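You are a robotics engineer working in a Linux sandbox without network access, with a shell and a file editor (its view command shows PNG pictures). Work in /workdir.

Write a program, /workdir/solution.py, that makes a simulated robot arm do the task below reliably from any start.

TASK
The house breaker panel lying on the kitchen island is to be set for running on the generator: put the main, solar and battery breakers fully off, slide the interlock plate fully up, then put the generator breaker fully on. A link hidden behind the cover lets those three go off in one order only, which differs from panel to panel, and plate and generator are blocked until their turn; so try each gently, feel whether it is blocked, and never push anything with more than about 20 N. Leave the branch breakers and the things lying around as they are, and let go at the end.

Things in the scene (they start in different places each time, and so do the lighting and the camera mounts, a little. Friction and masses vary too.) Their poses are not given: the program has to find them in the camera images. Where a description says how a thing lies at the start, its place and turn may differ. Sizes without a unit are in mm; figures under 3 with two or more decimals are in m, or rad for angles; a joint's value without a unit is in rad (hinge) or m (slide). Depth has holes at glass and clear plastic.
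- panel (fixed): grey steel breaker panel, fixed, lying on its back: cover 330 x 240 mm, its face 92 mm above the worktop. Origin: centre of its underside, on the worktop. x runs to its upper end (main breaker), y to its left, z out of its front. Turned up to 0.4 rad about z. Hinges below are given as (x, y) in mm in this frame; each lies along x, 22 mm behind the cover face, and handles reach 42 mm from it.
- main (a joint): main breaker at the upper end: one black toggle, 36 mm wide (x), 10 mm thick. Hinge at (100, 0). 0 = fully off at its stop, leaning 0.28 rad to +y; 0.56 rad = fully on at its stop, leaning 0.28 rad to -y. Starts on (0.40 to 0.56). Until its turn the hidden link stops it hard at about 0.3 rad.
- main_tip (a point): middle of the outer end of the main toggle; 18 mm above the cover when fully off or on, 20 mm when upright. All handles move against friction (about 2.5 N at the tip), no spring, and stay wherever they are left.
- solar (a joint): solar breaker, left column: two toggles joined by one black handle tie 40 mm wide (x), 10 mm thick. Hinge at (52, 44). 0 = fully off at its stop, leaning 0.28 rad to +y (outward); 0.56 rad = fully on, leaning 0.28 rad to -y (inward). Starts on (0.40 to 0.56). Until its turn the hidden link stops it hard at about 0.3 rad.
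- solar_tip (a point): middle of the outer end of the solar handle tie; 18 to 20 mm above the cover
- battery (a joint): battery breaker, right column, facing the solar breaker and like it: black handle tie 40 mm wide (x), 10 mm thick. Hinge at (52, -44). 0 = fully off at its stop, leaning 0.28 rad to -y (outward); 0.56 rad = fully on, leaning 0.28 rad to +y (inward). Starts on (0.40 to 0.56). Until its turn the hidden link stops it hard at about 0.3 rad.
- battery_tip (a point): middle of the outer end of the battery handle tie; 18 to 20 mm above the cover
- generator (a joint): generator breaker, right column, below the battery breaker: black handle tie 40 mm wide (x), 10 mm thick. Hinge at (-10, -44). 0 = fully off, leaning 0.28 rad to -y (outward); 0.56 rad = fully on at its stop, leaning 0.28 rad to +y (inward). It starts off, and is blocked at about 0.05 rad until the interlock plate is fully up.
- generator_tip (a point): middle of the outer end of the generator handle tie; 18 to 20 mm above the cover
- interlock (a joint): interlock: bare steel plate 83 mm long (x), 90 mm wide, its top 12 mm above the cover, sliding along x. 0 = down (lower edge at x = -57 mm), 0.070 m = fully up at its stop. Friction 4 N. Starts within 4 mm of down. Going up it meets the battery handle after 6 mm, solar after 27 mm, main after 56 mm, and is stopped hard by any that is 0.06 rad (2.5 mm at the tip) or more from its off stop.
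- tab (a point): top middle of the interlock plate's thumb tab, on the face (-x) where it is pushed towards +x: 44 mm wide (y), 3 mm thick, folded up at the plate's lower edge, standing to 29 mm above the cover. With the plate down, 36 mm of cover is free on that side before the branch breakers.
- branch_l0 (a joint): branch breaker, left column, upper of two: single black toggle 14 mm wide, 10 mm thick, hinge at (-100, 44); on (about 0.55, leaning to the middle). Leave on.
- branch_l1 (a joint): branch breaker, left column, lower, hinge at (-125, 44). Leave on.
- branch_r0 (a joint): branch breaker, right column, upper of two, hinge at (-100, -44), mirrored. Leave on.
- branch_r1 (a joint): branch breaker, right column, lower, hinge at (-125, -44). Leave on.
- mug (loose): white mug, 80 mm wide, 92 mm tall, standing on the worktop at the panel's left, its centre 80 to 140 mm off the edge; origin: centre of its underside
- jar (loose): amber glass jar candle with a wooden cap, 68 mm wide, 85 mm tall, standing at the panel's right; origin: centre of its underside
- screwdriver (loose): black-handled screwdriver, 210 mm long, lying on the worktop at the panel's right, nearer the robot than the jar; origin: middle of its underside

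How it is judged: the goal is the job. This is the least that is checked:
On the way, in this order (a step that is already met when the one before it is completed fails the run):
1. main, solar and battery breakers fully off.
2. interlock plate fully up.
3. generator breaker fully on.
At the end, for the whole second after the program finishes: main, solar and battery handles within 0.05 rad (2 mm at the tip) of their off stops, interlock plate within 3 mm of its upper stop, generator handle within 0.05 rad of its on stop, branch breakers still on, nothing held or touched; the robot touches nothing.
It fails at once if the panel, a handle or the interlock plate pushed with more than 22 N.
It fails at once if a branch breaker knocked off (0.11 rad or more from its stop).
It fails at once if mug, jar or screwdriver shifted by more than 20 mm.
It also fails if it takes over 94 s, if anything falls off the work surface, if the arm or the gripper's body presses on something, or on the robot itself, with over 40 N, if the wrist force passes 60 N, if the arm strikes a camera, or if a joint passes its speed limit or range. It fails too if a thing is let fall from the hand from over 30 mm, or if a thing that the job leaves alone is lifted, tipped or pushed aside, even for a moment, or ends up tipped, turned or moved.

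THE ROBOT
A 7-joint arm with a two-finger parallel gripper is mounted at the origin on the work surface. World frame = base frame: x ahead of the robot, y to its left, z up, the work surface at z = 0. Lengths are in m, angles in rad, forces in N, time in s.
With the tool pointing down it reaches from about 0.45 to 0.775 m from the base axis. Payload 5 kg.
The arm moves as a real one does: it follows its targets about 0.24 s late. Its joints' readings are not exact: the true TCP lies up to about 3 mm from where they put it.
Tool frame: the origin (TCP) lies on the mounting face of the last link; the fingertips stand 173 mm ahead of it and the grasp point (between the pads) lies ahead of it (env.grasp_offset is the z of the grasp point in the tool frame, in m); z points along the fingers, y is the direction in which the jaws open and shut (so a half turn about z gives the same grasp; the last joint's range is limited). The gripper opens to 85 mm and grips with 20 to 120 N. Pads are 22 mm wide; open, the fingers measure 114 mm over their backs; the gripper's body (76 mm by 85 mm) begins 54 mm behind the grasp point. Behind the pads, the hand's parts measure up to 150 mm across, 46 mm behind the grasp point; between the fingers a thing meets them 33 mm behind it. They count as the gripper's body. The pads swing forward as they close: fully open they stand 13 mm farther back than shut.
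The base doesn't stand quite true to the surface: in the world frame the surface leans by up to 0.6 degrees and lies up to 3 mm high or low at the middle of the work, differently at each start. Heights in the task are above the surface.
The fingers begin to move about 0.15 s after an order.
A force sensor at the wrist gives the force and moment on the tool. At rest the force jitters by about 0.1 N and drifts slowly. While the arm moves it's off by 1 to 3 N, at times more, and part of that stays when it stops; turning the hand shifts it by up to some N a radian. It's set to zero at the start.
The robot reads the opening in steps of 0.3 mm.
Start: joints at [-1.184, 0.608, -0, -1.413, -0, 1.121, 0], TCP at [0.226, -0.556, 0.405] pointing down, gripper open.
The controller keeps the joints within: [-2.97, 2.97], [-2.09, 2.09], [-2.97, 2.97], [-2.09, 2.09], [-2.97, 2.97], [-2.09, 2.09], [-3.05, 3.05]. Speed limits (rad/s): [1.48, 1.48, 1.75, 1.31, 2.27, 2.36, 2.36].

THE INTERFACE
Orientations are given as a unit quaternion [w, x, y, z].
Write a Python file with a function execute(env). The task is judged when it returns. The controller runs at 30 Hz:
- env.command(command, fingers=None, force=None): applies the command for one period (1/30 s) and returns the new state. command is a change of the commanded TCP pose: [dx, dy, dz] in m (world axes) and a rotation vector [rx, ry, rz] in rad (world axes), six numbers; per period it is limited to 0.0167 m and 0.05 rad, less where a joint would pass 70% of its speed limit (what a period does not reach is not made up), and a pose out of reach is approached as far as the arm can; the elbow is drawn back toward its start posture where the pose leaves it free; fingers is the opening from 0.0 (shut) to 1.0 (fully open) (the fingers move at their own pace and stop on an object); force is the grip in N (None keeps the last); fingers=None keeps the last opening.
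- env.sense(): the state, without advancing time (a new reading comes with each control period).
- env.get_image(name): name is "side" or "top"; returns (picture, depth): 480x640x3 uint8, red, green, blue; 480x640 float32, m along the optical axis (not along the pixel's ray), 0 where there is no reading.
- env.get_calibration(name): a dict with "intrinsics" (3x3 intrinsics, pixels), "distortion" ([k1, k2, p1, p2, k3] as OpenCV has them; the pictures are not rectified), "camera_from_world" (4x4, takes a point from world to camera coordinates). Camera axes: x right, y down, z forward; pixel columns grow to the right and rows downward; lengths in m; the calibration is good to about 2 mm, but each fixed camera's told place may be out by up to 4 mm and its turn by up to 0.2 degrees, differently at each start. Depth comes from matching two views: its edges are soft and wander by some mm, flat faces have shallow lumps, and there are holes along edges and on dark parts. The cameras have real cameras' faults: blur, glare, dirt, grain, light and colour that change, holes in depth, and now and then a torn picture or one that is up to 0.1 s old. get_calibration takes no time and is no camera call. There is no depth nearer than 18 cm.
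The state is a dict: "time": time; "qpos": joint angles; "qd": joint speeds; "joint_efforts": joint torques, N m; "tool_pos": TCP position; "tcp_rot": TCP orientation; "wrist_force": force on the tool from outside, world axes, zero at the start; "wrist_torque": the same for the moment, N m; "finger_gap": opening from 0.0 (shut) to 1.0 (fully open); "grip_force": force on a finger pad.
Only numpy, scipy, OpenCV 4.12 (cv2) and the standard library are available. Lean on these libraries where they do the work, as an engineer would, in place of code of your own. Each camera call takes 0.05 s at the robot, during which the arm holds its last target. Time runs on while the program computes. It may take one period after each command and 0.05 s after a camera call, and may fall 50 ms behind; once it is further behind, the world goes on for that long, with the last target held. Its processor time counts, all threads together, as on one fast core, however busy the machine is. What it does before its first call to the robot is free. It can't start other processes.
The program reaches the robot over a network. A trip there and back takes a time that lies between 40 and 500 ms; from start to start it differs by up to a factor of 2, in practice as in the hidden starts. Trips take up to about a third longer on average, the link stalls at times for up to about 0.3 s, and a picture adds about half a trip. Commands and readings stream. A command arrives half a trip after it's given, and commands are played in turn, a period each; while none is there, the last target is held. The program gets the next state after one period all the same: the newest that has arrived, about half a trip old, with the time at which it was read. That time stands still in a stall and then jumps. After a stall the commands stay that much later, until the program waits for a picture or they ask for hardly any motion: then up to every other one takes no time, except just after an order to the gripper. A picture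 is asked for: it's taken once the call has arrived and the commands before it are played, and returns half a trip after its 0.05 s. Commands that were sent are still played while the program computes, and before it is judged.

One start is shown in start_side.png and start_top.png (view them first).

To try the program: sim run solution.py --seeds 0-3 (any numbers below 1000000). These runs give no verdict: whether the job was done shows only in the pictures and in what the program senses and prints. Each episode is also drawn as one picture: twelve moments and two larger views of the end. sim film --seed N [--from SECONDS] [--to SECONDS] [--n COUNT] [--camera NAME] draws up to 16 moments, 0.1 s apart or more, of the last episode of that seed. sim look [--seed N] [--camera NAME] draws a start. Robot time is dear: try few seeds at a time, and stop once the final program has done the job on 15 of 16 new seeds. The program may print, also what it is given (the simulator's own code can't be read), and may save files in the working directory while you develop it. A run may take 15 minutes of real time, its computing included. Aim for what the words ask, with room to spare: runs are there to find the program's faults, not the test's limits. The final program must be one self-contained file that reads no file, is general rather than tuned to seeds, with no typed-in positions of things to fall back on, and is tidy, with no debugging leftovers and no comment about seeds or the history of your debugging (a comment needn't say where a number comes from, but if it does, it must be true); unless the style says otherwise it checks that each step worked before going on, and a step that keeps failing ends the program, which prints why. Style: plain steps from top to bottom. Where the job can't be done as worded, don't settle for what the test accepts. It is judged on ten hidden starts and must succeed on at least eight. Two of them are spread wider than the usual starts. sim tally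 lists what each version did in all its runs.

View /workdir/start_side.png

View /workdir/start_top.png

```bash
cd /workdir; ls -la; sim --help; nproc; python3 -c "import numpy, scipy, cv2; print(numpy.__version__, scipy.__version__, cv2.__version__)"; python3 -c "import matplotlib"
```

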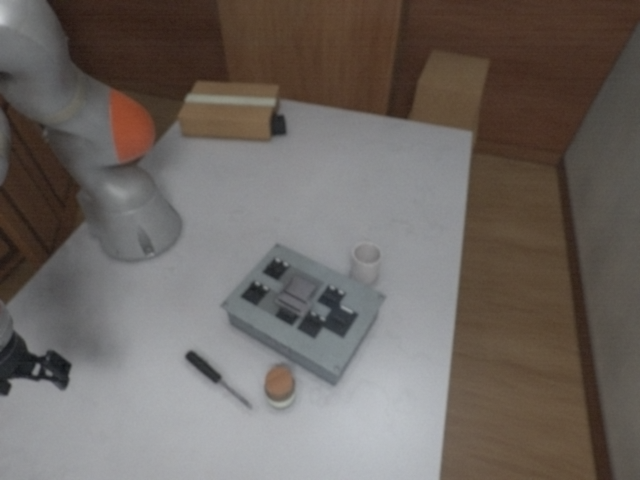

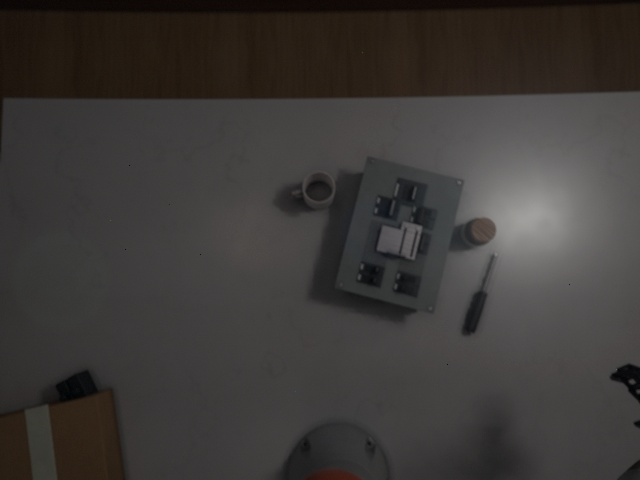

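```text
total 584
drwxr-xr-x  3 agent agent   4096 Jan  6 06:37 .
drwxr-xr-x 23 root  root    4096 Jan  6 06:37 ..
drwxr-xr-x  2 agent agent   4096 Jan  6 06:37 pics
-rw-r--r--  1 agent agent 299732 Jan  1  1970 start_side.png
-rw-r--r--  1 agent agent 279158 Jan  1  1970 start_top.png
usage: sim [-h] {run,look,film,tally} ...

positional arguments:
  {run,look,film,tally}

options:
  -h, --help            show this help message and exit
4
2.3.5 1.16.1 4.12.0
Traceback (most recent call last):
  File "<string>", line 1, in <module>
    import matplotlib
ModuleNotFoundError: No module named 'matplotlib'
```

```bash
cd /workdir; sim run --help; sim look --help; sim film --help; mkdir -p data; cat > grab.py <<'E'
import numpy as np, pickle, time, os
def execute(env):
    d={'s':env.sense(),'go':env.grasp_offset}
    print(d, [a for a in dir(env) if not a.startswith('_')])
    for n in ('top','side'):
        d[n+'_cal']=env.get_calibration(n)
        d[n]=[]
        for i in range(4):
            d[n].append(env.get_image(n)); print(env.sense()['time'])
        print(d[n+'_cal'])
    k=len(os.listdir('data'))
    pickle.dump(d,open('data/g%d_%d.pkl'%(k,os.getpid()),'wb'))
E
sim run grab.py --seeds 0-3; ls data pics
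```

```text
usage: sim run [-h] [--seeds SEEDS] [--film] program

positional arguments:
  program

options:
  -h, --help     show this help message and exit
  --seeds SEEDS
  --film
usage: sim look [-h] [--seed SEED] [--camera CAMERA]

options:
  -h, --help       show this help message and exit
  --seed SEED
  --camera CAMERA
usage: sim film [-h] [--seed SEED] [--from START] [--to STOP] [--n N]
                [--camera CAMERA]

options:
  -h, --help       show this help message and exit
  --seed SEED
  --from START
  --to STOP
  --n N
  --camera CAMERA
seed 0: ran (2.53 s)
  peaks (forces smoothed over 0.04 s; joint_speed as a share of its limit): {'wrist_N': 0.04, 'joint_speed': 0.0}
  printed:
    {'s': {'time': 0.0, 'qpos': array([-1.18401462e+00,  6.07792024e-01,  2.80388642e-05, -1.41319406e+00,
           -9.40428325e-08,  1.12056282e+00,  2.75284635e-05]), 'qd': array([-1.28486628e-03, -4.47580581e-04, -1.12837522e-03,  1.31650548e-05,
            5.59441973e-04,  1.81563247e-03,  5.49997036e-05]), 'joint_efforts': array([-1.25102208e-01, -5.78383367e+01, -5.49379607e-01,  2.39393036e+01,
           -6.58492592e-01, -1.43829608e-03,  2.13927055e-02]), 'tool_pos': array([ 0.22633611, -0.55566711,  0.40472802]), 'tcp_rot': array([ 5.59784257e-06,  8.29820968e-01, -5.58029712e-01,  2.25962125e-05]), 'wrist_force': array([0., 0., 0.]), 'wrist_torque': array([-0.00302423, -0.00195618, -0.00454892]), 'grip_force': 0.0, 'finger_gap': 0.9996955503512881}, 'go': 0.1547} ['MotionError', 'command', 'get_calibration', 'get_image', 'grasp_offset', 'sense']
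    0.1167
    0.275
    0.425
    0.575
    {'intrinsics': array([[500.2,   0. , 316.6],
           [  0. , 500.2, 238.5],
           [  0. ,   0. ,   1. ]]), 'distortion': array([0.069, 0.   , 0.   , 0.   , 0.   ]), 'camera_from_world': array([[-0.00590741, -0.99997602, -0.00361431,  0.02868579],
           [-0.99120961,  0.00633326, -0.13214918,  0.57411154],
           [ 0.13216891,  0.00280188, -0.99122325,  1.20634705],
           [ 0.        ,  0.        ,  0.        ,  1.        ]])}
    0.7333
    0.8833
    1.0417
    1.1917
    {'intrinsics': array([[426.16,   0.  , 319.5 ],
           [  0.  , 426.16, 239.5 ],
           [  0.  ,   0.  ,   1.  ]]), 'distortion': array([-0.05,  0.06,  0.  ,  0.  ,  0.  ]), 'camera_from_world': array([[ 0.96423932,  0.26490422,  0.00826362, -0.55592876],
           [ 0.20406235, -0.72215978, -0.66094161, -0.03123919],
           [-0.16911856,  0.63899218, -0.75039183,  1.28827356],
           [ 0.        ,  0.        ,  0.        ,  1.        ]])}
seed 1: ran (2.38 s)
  peaks (forces smoothed over 0.04 s; joint_speed as a share of its limit): {'wrist_N': 0.05, 'joint_speed': 0.0}
  printed:
    {'s': {'time': 0.0, 'qpos': array([-1.18399686e+00,  6.07808255e-01,  3.31420818e-06, -1.41321179e+00,
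            4.97383874e-06,  1.12060938e+00, -7.35811869e-06]), 'qd': array([-1.04180137e-03, -1.30043674e-05,  1.35522606e-03,  1.31672314e-03,
            7.92423775e-04,  1.65486901e-03,  4.13063482e-04]), 'joint_efforts': array([ 4.49254504e-01, -5.79021987e+01, -2.66130820e-01,  2.39287996e+01,
           -6.12479151e-01,  1.46532823e-02,  2.09936443e-02]), 'tool_pos': array([ 0.22633188, -0.55565754,  0.4047119 ]), 'tcp_rot': array([-1.29021064e-05,  8.29829380e-01, -5.58017204e-01, -1.34780657e-05]), 'wrist_force': array([0., 0., 0.]), 'wrist_torque': array([ 0.00448892, -0.01027043,  0.00303861]), 'grip_force': 0.0, 'finger_gap': 0.9996955503512881}, 'go': 0.1547} ['MotionError', 'command', 'get_calibration', 'get_image', 'grasp_offset', 'sense']
    0.1083
    0.2417
    0.375
    0.5167
    {'intrinsics': array([[500.2,   0. , 316.6],
           [  0. , 500.2, 238.5],
           [  0. ,   0. ,   1. ]]), 'distortion': array([0.069, 0.   , 0.   , 0.   , 0.   ]), 'camera_from_world': array([[-2.00869594e-02, -9.99796812e-01, -1.68768024e-03,
             4.95880038e-02],
           [-9.90968347e-01,  2.01333776e-02, -1.32575946e-01,
             5.72207700e-01],
           [ 1.32582987e-01, -9.90609940e-04, -9.91171413e-01,
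             1.22783118e+00],
           [ 0.00000000e+00,  0.00000000e+00,  0.00000000e+00,
             1.00000000e+00]])}
    0.65
    0.7833
    0.9167
    1.05
    {'intrinsics': array([[426.16,   0.  , 319.5 ],
           [  0.  , 426.16, 239.5 ],
           [  0.  ,   0.  ,   1.  ]]), 'distortion': array([-0.05,  0.06,  0.  ,  0.  ,  0.  ]), 'camera_from_world': array([[ 0.97056668,  0.23936264, -0.02656781, -0.55709413],
           [ 0.16507017, -0.74150764, -0.65032166, -0.00208652],
           [-0.17536294,  0.62679498, -0.75919424,  1.29216074],
           [ 0.        ,  0.        ,  0.        ,  1.        ]])}
seed 2: ran (2.41 s)
  peaks (forces smoothed over 0.04 s; joint_speed as a share of its limit): {'wrist_N': 0.04, 'joint_speed': 0.0}
  printed:
    {'s': {'time': 0.0, 'qpos': array([-1.18397290e+00,  6.07808857e-01,  1.47680687e-05, -1.41319572e+00,
           -1.42982322e-05,  1.12062374e+00,  4.49717002e-06]), 'qd': array([ 0.00073576,  0.0004039 ,  0.00083508, -0.00099838,  0.00065123,
            0.00029917,  0.00012166]), 'joint_efforts': array([-2.58280694e-01, -5.78162123e+01, -6.36011707e-01,  2.39466968e+01,
           -6.58024863e-01, -1.53669122e-03, -3.72246447e-03]), 'tool_pos': array([ 0.22634927, -0.55565374,  0.40471732]), 'tcp_rot': array([-8.10918464e-06,  8.29837720e-01, -5.58004801e-01, -1.60381044e-05]), 'wrist_force': array([0., 0., 0.]), 'wrist_torque': array([ 0.00113052,  0.00589799, -0.00321226]), 'grip_force': 0.0, 'finger_gap': 0.9996955503512881}, 'go': 0.1547} ['MotionError', 'command', 'get_calibration', 'get_image', 'grasp_offset', 'sense']
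    0.1167
    0.25
    0.3917
    0.525
    {'intrinsics': array([[500.2,   0. , 316.6],
           [  0. , 500.2, 238.5],
           [  0. ,   0. ,   1. ]]), 'distortion': array([0.069, 0.   , 0.   , 0.   , 0.   ]), 'camera_from_world': array([[ 0.01478724, -0.99969955,  0.01954865,  0.01624139],
           [-0.99038803, -0.01733291, -0.13722654,  0.57647695],
           [ 0.13752415, -0.01733155, -0.99034677,  1.22710368],
           [ 0.        ,  0.        ,  0.        ,  1.        ]])}
    0.6667
    0.8083
    0.9417
    1.0833
    {'intrinsics': array([[426.16,   0.  , 319.5 ],
           [  0.  , 426.16, 239.5 ],
           [  0.  ,   0.  ,   1.  ]]), 'distortion': array([-0.05,  0.06,  0.  ,  0.  ,  0.  ]), 'camera_from_world': array([[ 0.96617558,  0.2575587 ,  0.01297188, -0.56502699],
           [ 0.20773297, -0.74748702, -0.63095973, -0.04703878],
           [-0.15281285,  0.61231257, -0.77570713,  1.29533519],
           [ 0.        ,  0.        ,  0.        ,  1.        ]])}
seed 3: ran (2.18 s)
  peaks (forces smoothed over 0.04 s; joint_speed as a share of its limit): {'wrist_N': 0.03, 'joint_speed': 0.0}
  printed:
    {'s': {'time': 0.0, 'qpos': array([-1.18399013e+00,  6.07805563e-01, -3.11550056e-06, -1.41319782e+00,
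            2.88099912e-05,  1.12060023e+00,  9.86026699e-06]), 'qd': array([-1.94676325e-04,  1.16539814e-03, -7.47034992e-05, -2.77644686e-04,
           -2.01373604e-04, -1.27336981e-03, -2.85030305e-05]), 'joint_efforts': array([-5.83879368e-01, -5.80454345e+01, -7.95990497e-01,  2.38255041e+01,
           -6.71398718e-01,  3.12750234e-02,  2.58753764e-02]), 'tool_pos': array([ 0.22633731, -0.55566097,  0.40471854]), 'tcp_rot': array([-1.30829661e-05,  8.29822086e-01, -5.58028051e-01,  2.19248875e-06]), 'wrist_force': array([0., 0., 0.]), 'wrist_torque': array([-0.00298757, -0.00415326, -0.00635106]), 'grip_force': 0.0, 'finger_gap': 0.9996955503512881}, 'go': 0.1547} ['MotionError', 'command', 'get_calibration', 'get_image', 'grasp_offset', 'sense']
    0.0917
    0.2083
    0.3167
    0.425
    {'intrinsics': array([[500.2,   0. , 316.6],
           [  0. , 500.2, 238.5],
           [  0. ,   0. ,   1. ]]), 'distortion': array([0.069, 0.   , 0.   , 0.   , 0.   ]), 'camera_from_world': array([[ 0.0233222 , -0.99966831, -0.01092435,  0.0404975 ],
           [-0.99282579, -0.02187797, -0.11755128,  0.55442801],
           [ 0.11727329,  0.01358753, -0.99300672,  1.23534224],
           [ 0.        ,  0.        ,  0.        ,  1.        ]])}
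    0.5417
    0.65
    0.7583
    0.8667
    {'intrinsics': array([[426.16,   0.  , 319.5 ],
           [  0.  , 426.16, 239.5 ],
           [  0.  ,   0.  ,   1.  ]]), 'distortion': array([-0.05,  0.06,  0.  ,  0.  ,  0.  ]), 'camera_from_world': array([[ 0.9643144 ,  0.2642911 ,  0.01574664, -0.54104307],
           [ 0.21128448, -0.73234179, -0.64732865, -0.03344437],
           [-0.15955127,  0.62755536, -0.76204834,  1.26281232],
           [ 0.        ,  0.        ,  0.        ,  1.        ]])}
4 run
data:
g0_871.pkl
g1_870.pkl
g2_868.pkl
g3_865.pkl

pics:
```

```bash
cd /workdir; cat > v.py <<'E'
import numpy as np, pickle, glob, cv2
def cloud(dep,cal):
    K=cal['intrinsics'];T=np.linalg.inv(cal['camera_from_world'])
    u,v=np.meshgrid(np.arange(640.),np.arange(480.))
    n=cv2.undistortPoints(np.stack([u,v],-1).reshape(-1,1,2),K,cal['distortion']).reshape(480,640,2)
    P=np.dstack([n*dep[...,None],dep])
    return P@T[:3,:3].T+T[:3,3]
def ortho(im,cal,c,z,half=.2,res=.0008):
    g=np.arange(-half,half,res);Y,X=np.meshgrid(-g+c[1],-g+c[0])
    P=np.stack([X,Y,X*0+z],-1).reshape(-1,3);T=cal['camera_from_world']
    uv=cv2.projectPoints(P,cv2.Rodrigues(T[:3,:3])[0],T[:3,3],cal['intrinsics'],cal['distortion'])[0].reshape(len(g),len(g),2).astype('f4')
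    return cv2.remap(im,uv[...,0],uv[...,1],cv2.INTER_CUBIC)
rows=[]
for f in sorted(glob.glob('data/g*.pkl'))[:4]:
    d=pickle.load(open(f,'rb'));row=[]
    for n in('top','side'):
        im=np.mean([a[0] for a in d[n]],0).astype('f4');dep=d[n][0][1];P=cloud(dep,d[n+'_cal'])
        if n=='top':
            m=(abs(P[...,2]-.092)<.01)&(P[...,0]>.3)&(dep>0)&(abs(P[...,1])<.4);c=np.median(P[m],0);print(c)
        o=ortho(im,d[n+'_cal'],c,.092);row.append(np.clip(o*220/np.percentile(o,99),0,255).astype('u1')[...,::-1])
        h=np.where(dep>0,P[...,2],0).astype('f4');h=ortho(h,d[n+'_cal'],c,.092)
        row.append(cv2.applyColorMap(np.clip((h-.075)/.05*255,0,255).astype('u1'),cv2.COLORMAP_JET))
    rows.append(np.hstack(row))
cv2.imwrite('pics/o.png',np.vstack(rows))
E
python3 v.py
```

View /workdir/pics/o.png

```text
[ 0.57222665 -0.11997579  0.09632751]
[ 0.60082917 -0.08169624  0.09172599]
[0.58522429 0.19815707 0.09260725]
[ 0.54737028 -0.15137633  0.09285489]
```

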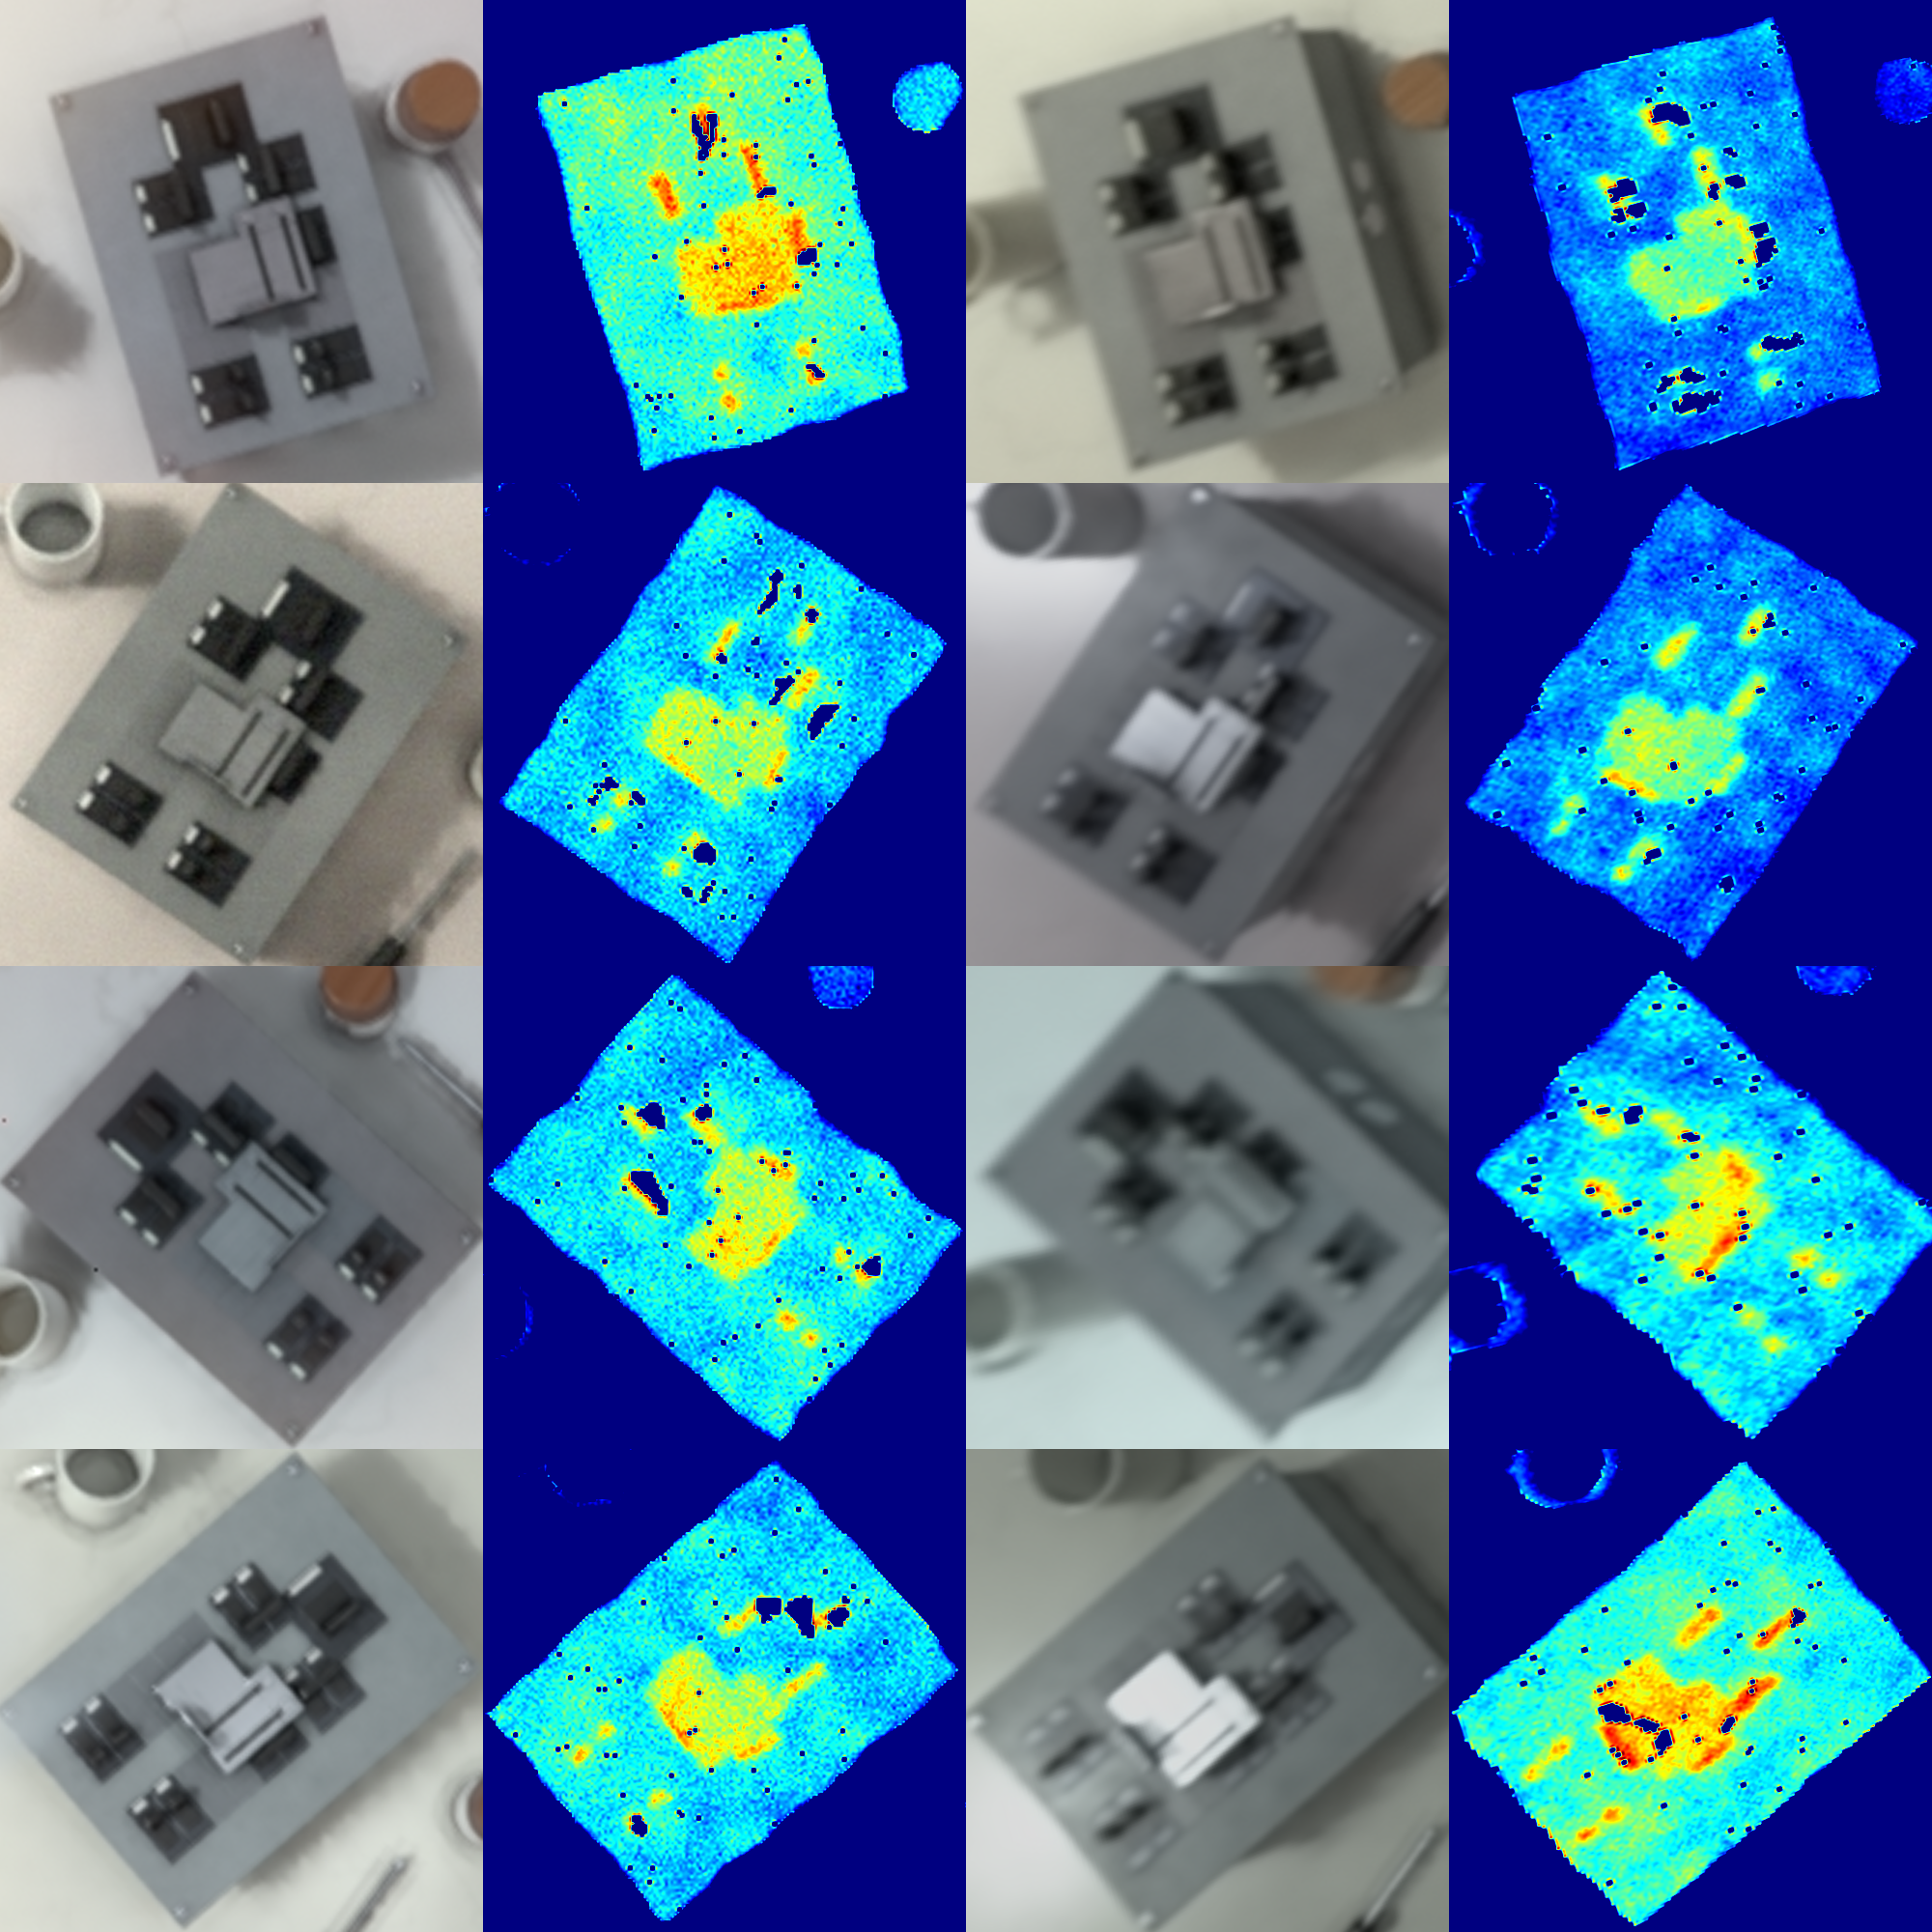

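```bash
cd /workdir; cat > per.py <<'E'
import cv2
import numpy as np
from scipy.optimize import least_squares
from scipy.spatial.transform import Rotation

COVER_SIZE = np.array([0.330, 0.240])
COVER_HEIGHT = 0.092

def turn(yaw):
    return Rotation.from_euler("z", yaw).as_matrix()

def project(points, cal):
    T = cal["camera_from_world"]
    pixels, _ = cv2.projectPoints(points.reshape(-1, 3), cv2.Rodrigues(T[:3, :3])[0], T[:3, 3],
                                  cal["intrinsics"], cal["distortion"])
    return pixels.reshape(points.shape[:-1] + (2,)).astype(np.float32)

def point_cloud(depth, cal):
    rows, cols = np.nonzero(depth > 0)
    rays = cv2.undistortPoints(np.c_[cols, rows].astype(np.float32)[:, None], cal["intrinsics"], cal["distortion"])[:, 0]
    points = np.c_[rays, np.ones(len(rays))] * depth[rows, cols, None]
    T = cal["camera_from_world"]
    return (points - T[:3, 3]) @ T[:3, :3]

def find_cover(picture, depth, cal):
    cell = 0.004
    pts = point_cloud(depth, cal)
    pts = pts[(abs(pts[:, 2] - COVER_HEIGHT) < 0.03) & (np.hypot(pts[:,0],pts[:,1])<1.0)]
    ij = ((pts[:, :2] + 1.0) / cell).astype(int)
    grid = np.zeros((500, 500), np.uint8)
    grid[ij[:, 0], ij[:, 1]] = 1
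    grid = cv2.morphologyEx(grid, cv2.MORPH_CLOSE, np.ones((3, 3), np.uint8))
    outlines, _ = cv2.findContours(grid, cv2.RETR_EXTERNAL, cv2.CHAIN_APPROX_SIMPLE)
    cv2.drawContours(grid, outlines, -1, 1, cv2.FILLED)
    grid = cv2.morphologyEx(grid, cv2.MORPH_OPEN, cv2.getStructuringElement(cv2.MORPH_ELLIPSE, (27, 27)))
    outlines, _ = cv2.findContours(grid, cv2.RETR_EXTERNAL, cv2.CHAIN_APPROX_SIMPLE)
    best=None
    for o in outlines:
        box = (cv2.boxPoints(cv2.minAreaRect(o))[:, ::-1] + 0.5) * cell - 1.0
        a, b = sorted([box[1] - box[0], box[2] - box[1]], key=np.linalg.norm, reverse=True)
        miss = abs(np.array([np.linalg.norm(a), np.linalg.norm(b)]) - COVER_SIZE).max()
        if best is None or miss<best[0]: best=(miss,box.mean(0),np.arctan2(a[1],a[0]))
    miss,c,yaw=best
    if np.cos(yaw)<0: yaw=(yaw+2*np.pi)%(2*np.pi)-np.pi
    loc=(pts[:,:2]-c)@turn(yaw)[:2,:2]
    m=(abs(loc)<COVER_SIZE/2-0.012).all(1)&((abs(loc[:,1])>0.075)|(abs(loc[:,0])>0.14))
    z=np.median(pts[m,2])
    return np.r_[c,z],yaw,miss

def refine(picture,cal,c,yaw):
    """edge fit in colour picture"""
    img=np.log(picture.astype(np.float32)+8)
    offs=np.arange(-0.014,0.0141,0.0005)
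    R=turn(yaw);obs=[]
    for ax in (0,1):
        for sg in (-1,1):
            t=np.linspace(-1,1,60)*(COVER_SIZE[1-ax]/2-0.02)
            L=np.zeros((len(t),len(offs),3));L[...,1-ax]=t[:,None];L[...,ax]=sg*(COVER_SIZE[ax]/2+offs)
            uv=project(L@R.T+c,cal)
            s=cv2.remap(img,uv[...,0],uv[...,1],cv2.INTER_CUBIC)
            s=s.reshape(6,10,len(offs),3).mean(1)
            g=np.linalg.norm(np.gradient(cv2.GaussianBlur(s,(11,1),2),axis=1),axis=2)
            obs.append((offs[g.argmax(1)]*1000).round(1))
    return obs
if __name__=='__main__':
    import pickle,glob,time
    np.set_printoptions(precision=4,suppress=True)
    for f in sorted(glob.glob('data/g*.pkl')):
        d=pickle.load(open(f,'rb'))
        for n in('top','side'):
            for im,dep in d[n][:2]:
                t=time.time();c,yaw,miss=find_cover(im,dep,d[n+'_cal']);print(f,n,c,round(yaw,4),round(miss,4),round(time.time()-t,3))
            print(np.array(refine(im,d[n+'_cal'],c,yaw)))
E
python3 per.py
```

```text
data/g0_871.pkl top [ 0.5713 -0.1225  0.0962] 0.2783 0.0067 0.067
data/g0_871.pkl top [ 0.5716 -0.1229  0.0961] 0.2838 0.007 0.044
[[ 0.5  0.5  1.   1.   1.   0.5]
 [-4.  -4.  -4.  -4.  -4.5 -4.5]
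 [-5.5 -5.  -5.5 -5.  -5.  -5. ]
 [ 2.5  3.   3.5  3.5  3.5  3.5]]
data/g0_871.pkl side [ 0.5681 -0.1126  0.0876] 0.2873 0.0118 0.042
data/g0_871.pkl side [ 0.5685 -0.1125  0.0878] 0.2881 0.0106 0.041
[[ -1.5  -1.   -1.5  -1.   -1.5  -1.5]
 [ -2.   -2.   -2.   -2.   -2.5  -2.5]
 [  8.    8.    7.5   8.    8.    7.5]
 [-11.  -11.   11.5  -5.5   4.   -9.5]]
data/g1_870.pkl top [ 0.6066 -0.0828  0.0912] -0.6147 0.006 0.043
data/g1_870.pkl top [ 0.606  -0.0826  0.0909] -0.5972 0.0054 0.044
[[ 3.5  3.5  3.5  3.   3.   3. ]
 [-4.  11.5 11.5  8.  -3.  -3.5]
 [-1.  -1.  -0.5 -1.  -1.  -2.5]
 [-1.  -0.5 -0.5 -0.5  0.5 -0.5]]
data/g1_870.pkl side [ 0.5991 -0.0718  0.087 ] -0.5667 0.013 0.04
data/g1_870.pkl side [ 0.6002 -0.0719  0.0869] -0.5779 0.0099 0.04
[[-5.  -5.  -5.5 -6.  -7.5 -7.5]
 [ 4.   4.   5.   5.5  5.  10.5]
 [ 5.5  2.   2.5  3.5  4.5  5.5]
 [-1.  -2.  -3.5 -4.  -5.5  9. ]]
data/g2_868.pkl top [0.5873 0.1991 0.0922] 0.8288 0.0038 0.042
data/g2_868.pkl top [0.5875 0.2008 0.0926] 0.8362 0.006 0.044
[[ 4.   4.   4.   4.   3.5  3.5]
 [-6.5 -6.  -6.  -5.5 -6.  -5.5]
 [ 1.  -2.5 -2.  -2.   1.5  1. ]
 [-1.  -1.  -1.5 -1.5 -2.  -2. ]]
data/g2_868.pkl side [0.5859 0.2001 0.0914] 0.8551 0.018 0.041
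data/g2_868.pkl side [0.5882 0.1922 0.0909] 0.8442 0.0081 0.038
[[  2.5   2.    1.5   0.5  11.5   2.5]
 [ -7.   -6.   -6.5  -5.5  -5.   -5.5]
 [  4.5   5.    5.5   7.    7.   12.5]
 [ -5.5  -7.   -7.   12.    7.5 -11. ]]
data/g3_865.pkl top [ 0.5505 -0.151   0.0925] -0.8729 0.0038 0.044
data/g3_865.pkl top [ 0.5517 -0.1518  0.0927] -0.8567 0.0043 0.05
[[ 4.   4.   4.   4.   3.5  3. ]
 [-6.  -6.  -6.  -6.  -6.  -3. ]
 [ 1.5  0.5  0.5  0.   0.5  0. ]
 [-1.  -1.5 -1.  -1.5 -1.5 -2. ]]
data/g3_865.pkl side [ 0.5407 -0.1416  0.0948] -0.852 0.0169 0.042
data/g3_865.pkl side [ 0.54   -0.1414  0.0947] -0.8622 0.018 0.042
[[-11.5 -12.  -12.  -12.  -12.  -11.5]
 [ 11.5  11.   11.   10.5  10.5   9.5]
 [  4.    5.5   3.    3.    3.    2.5]
 [ -5.   -5.   -4.5  -4.5  -4.5  -4.5]]
```

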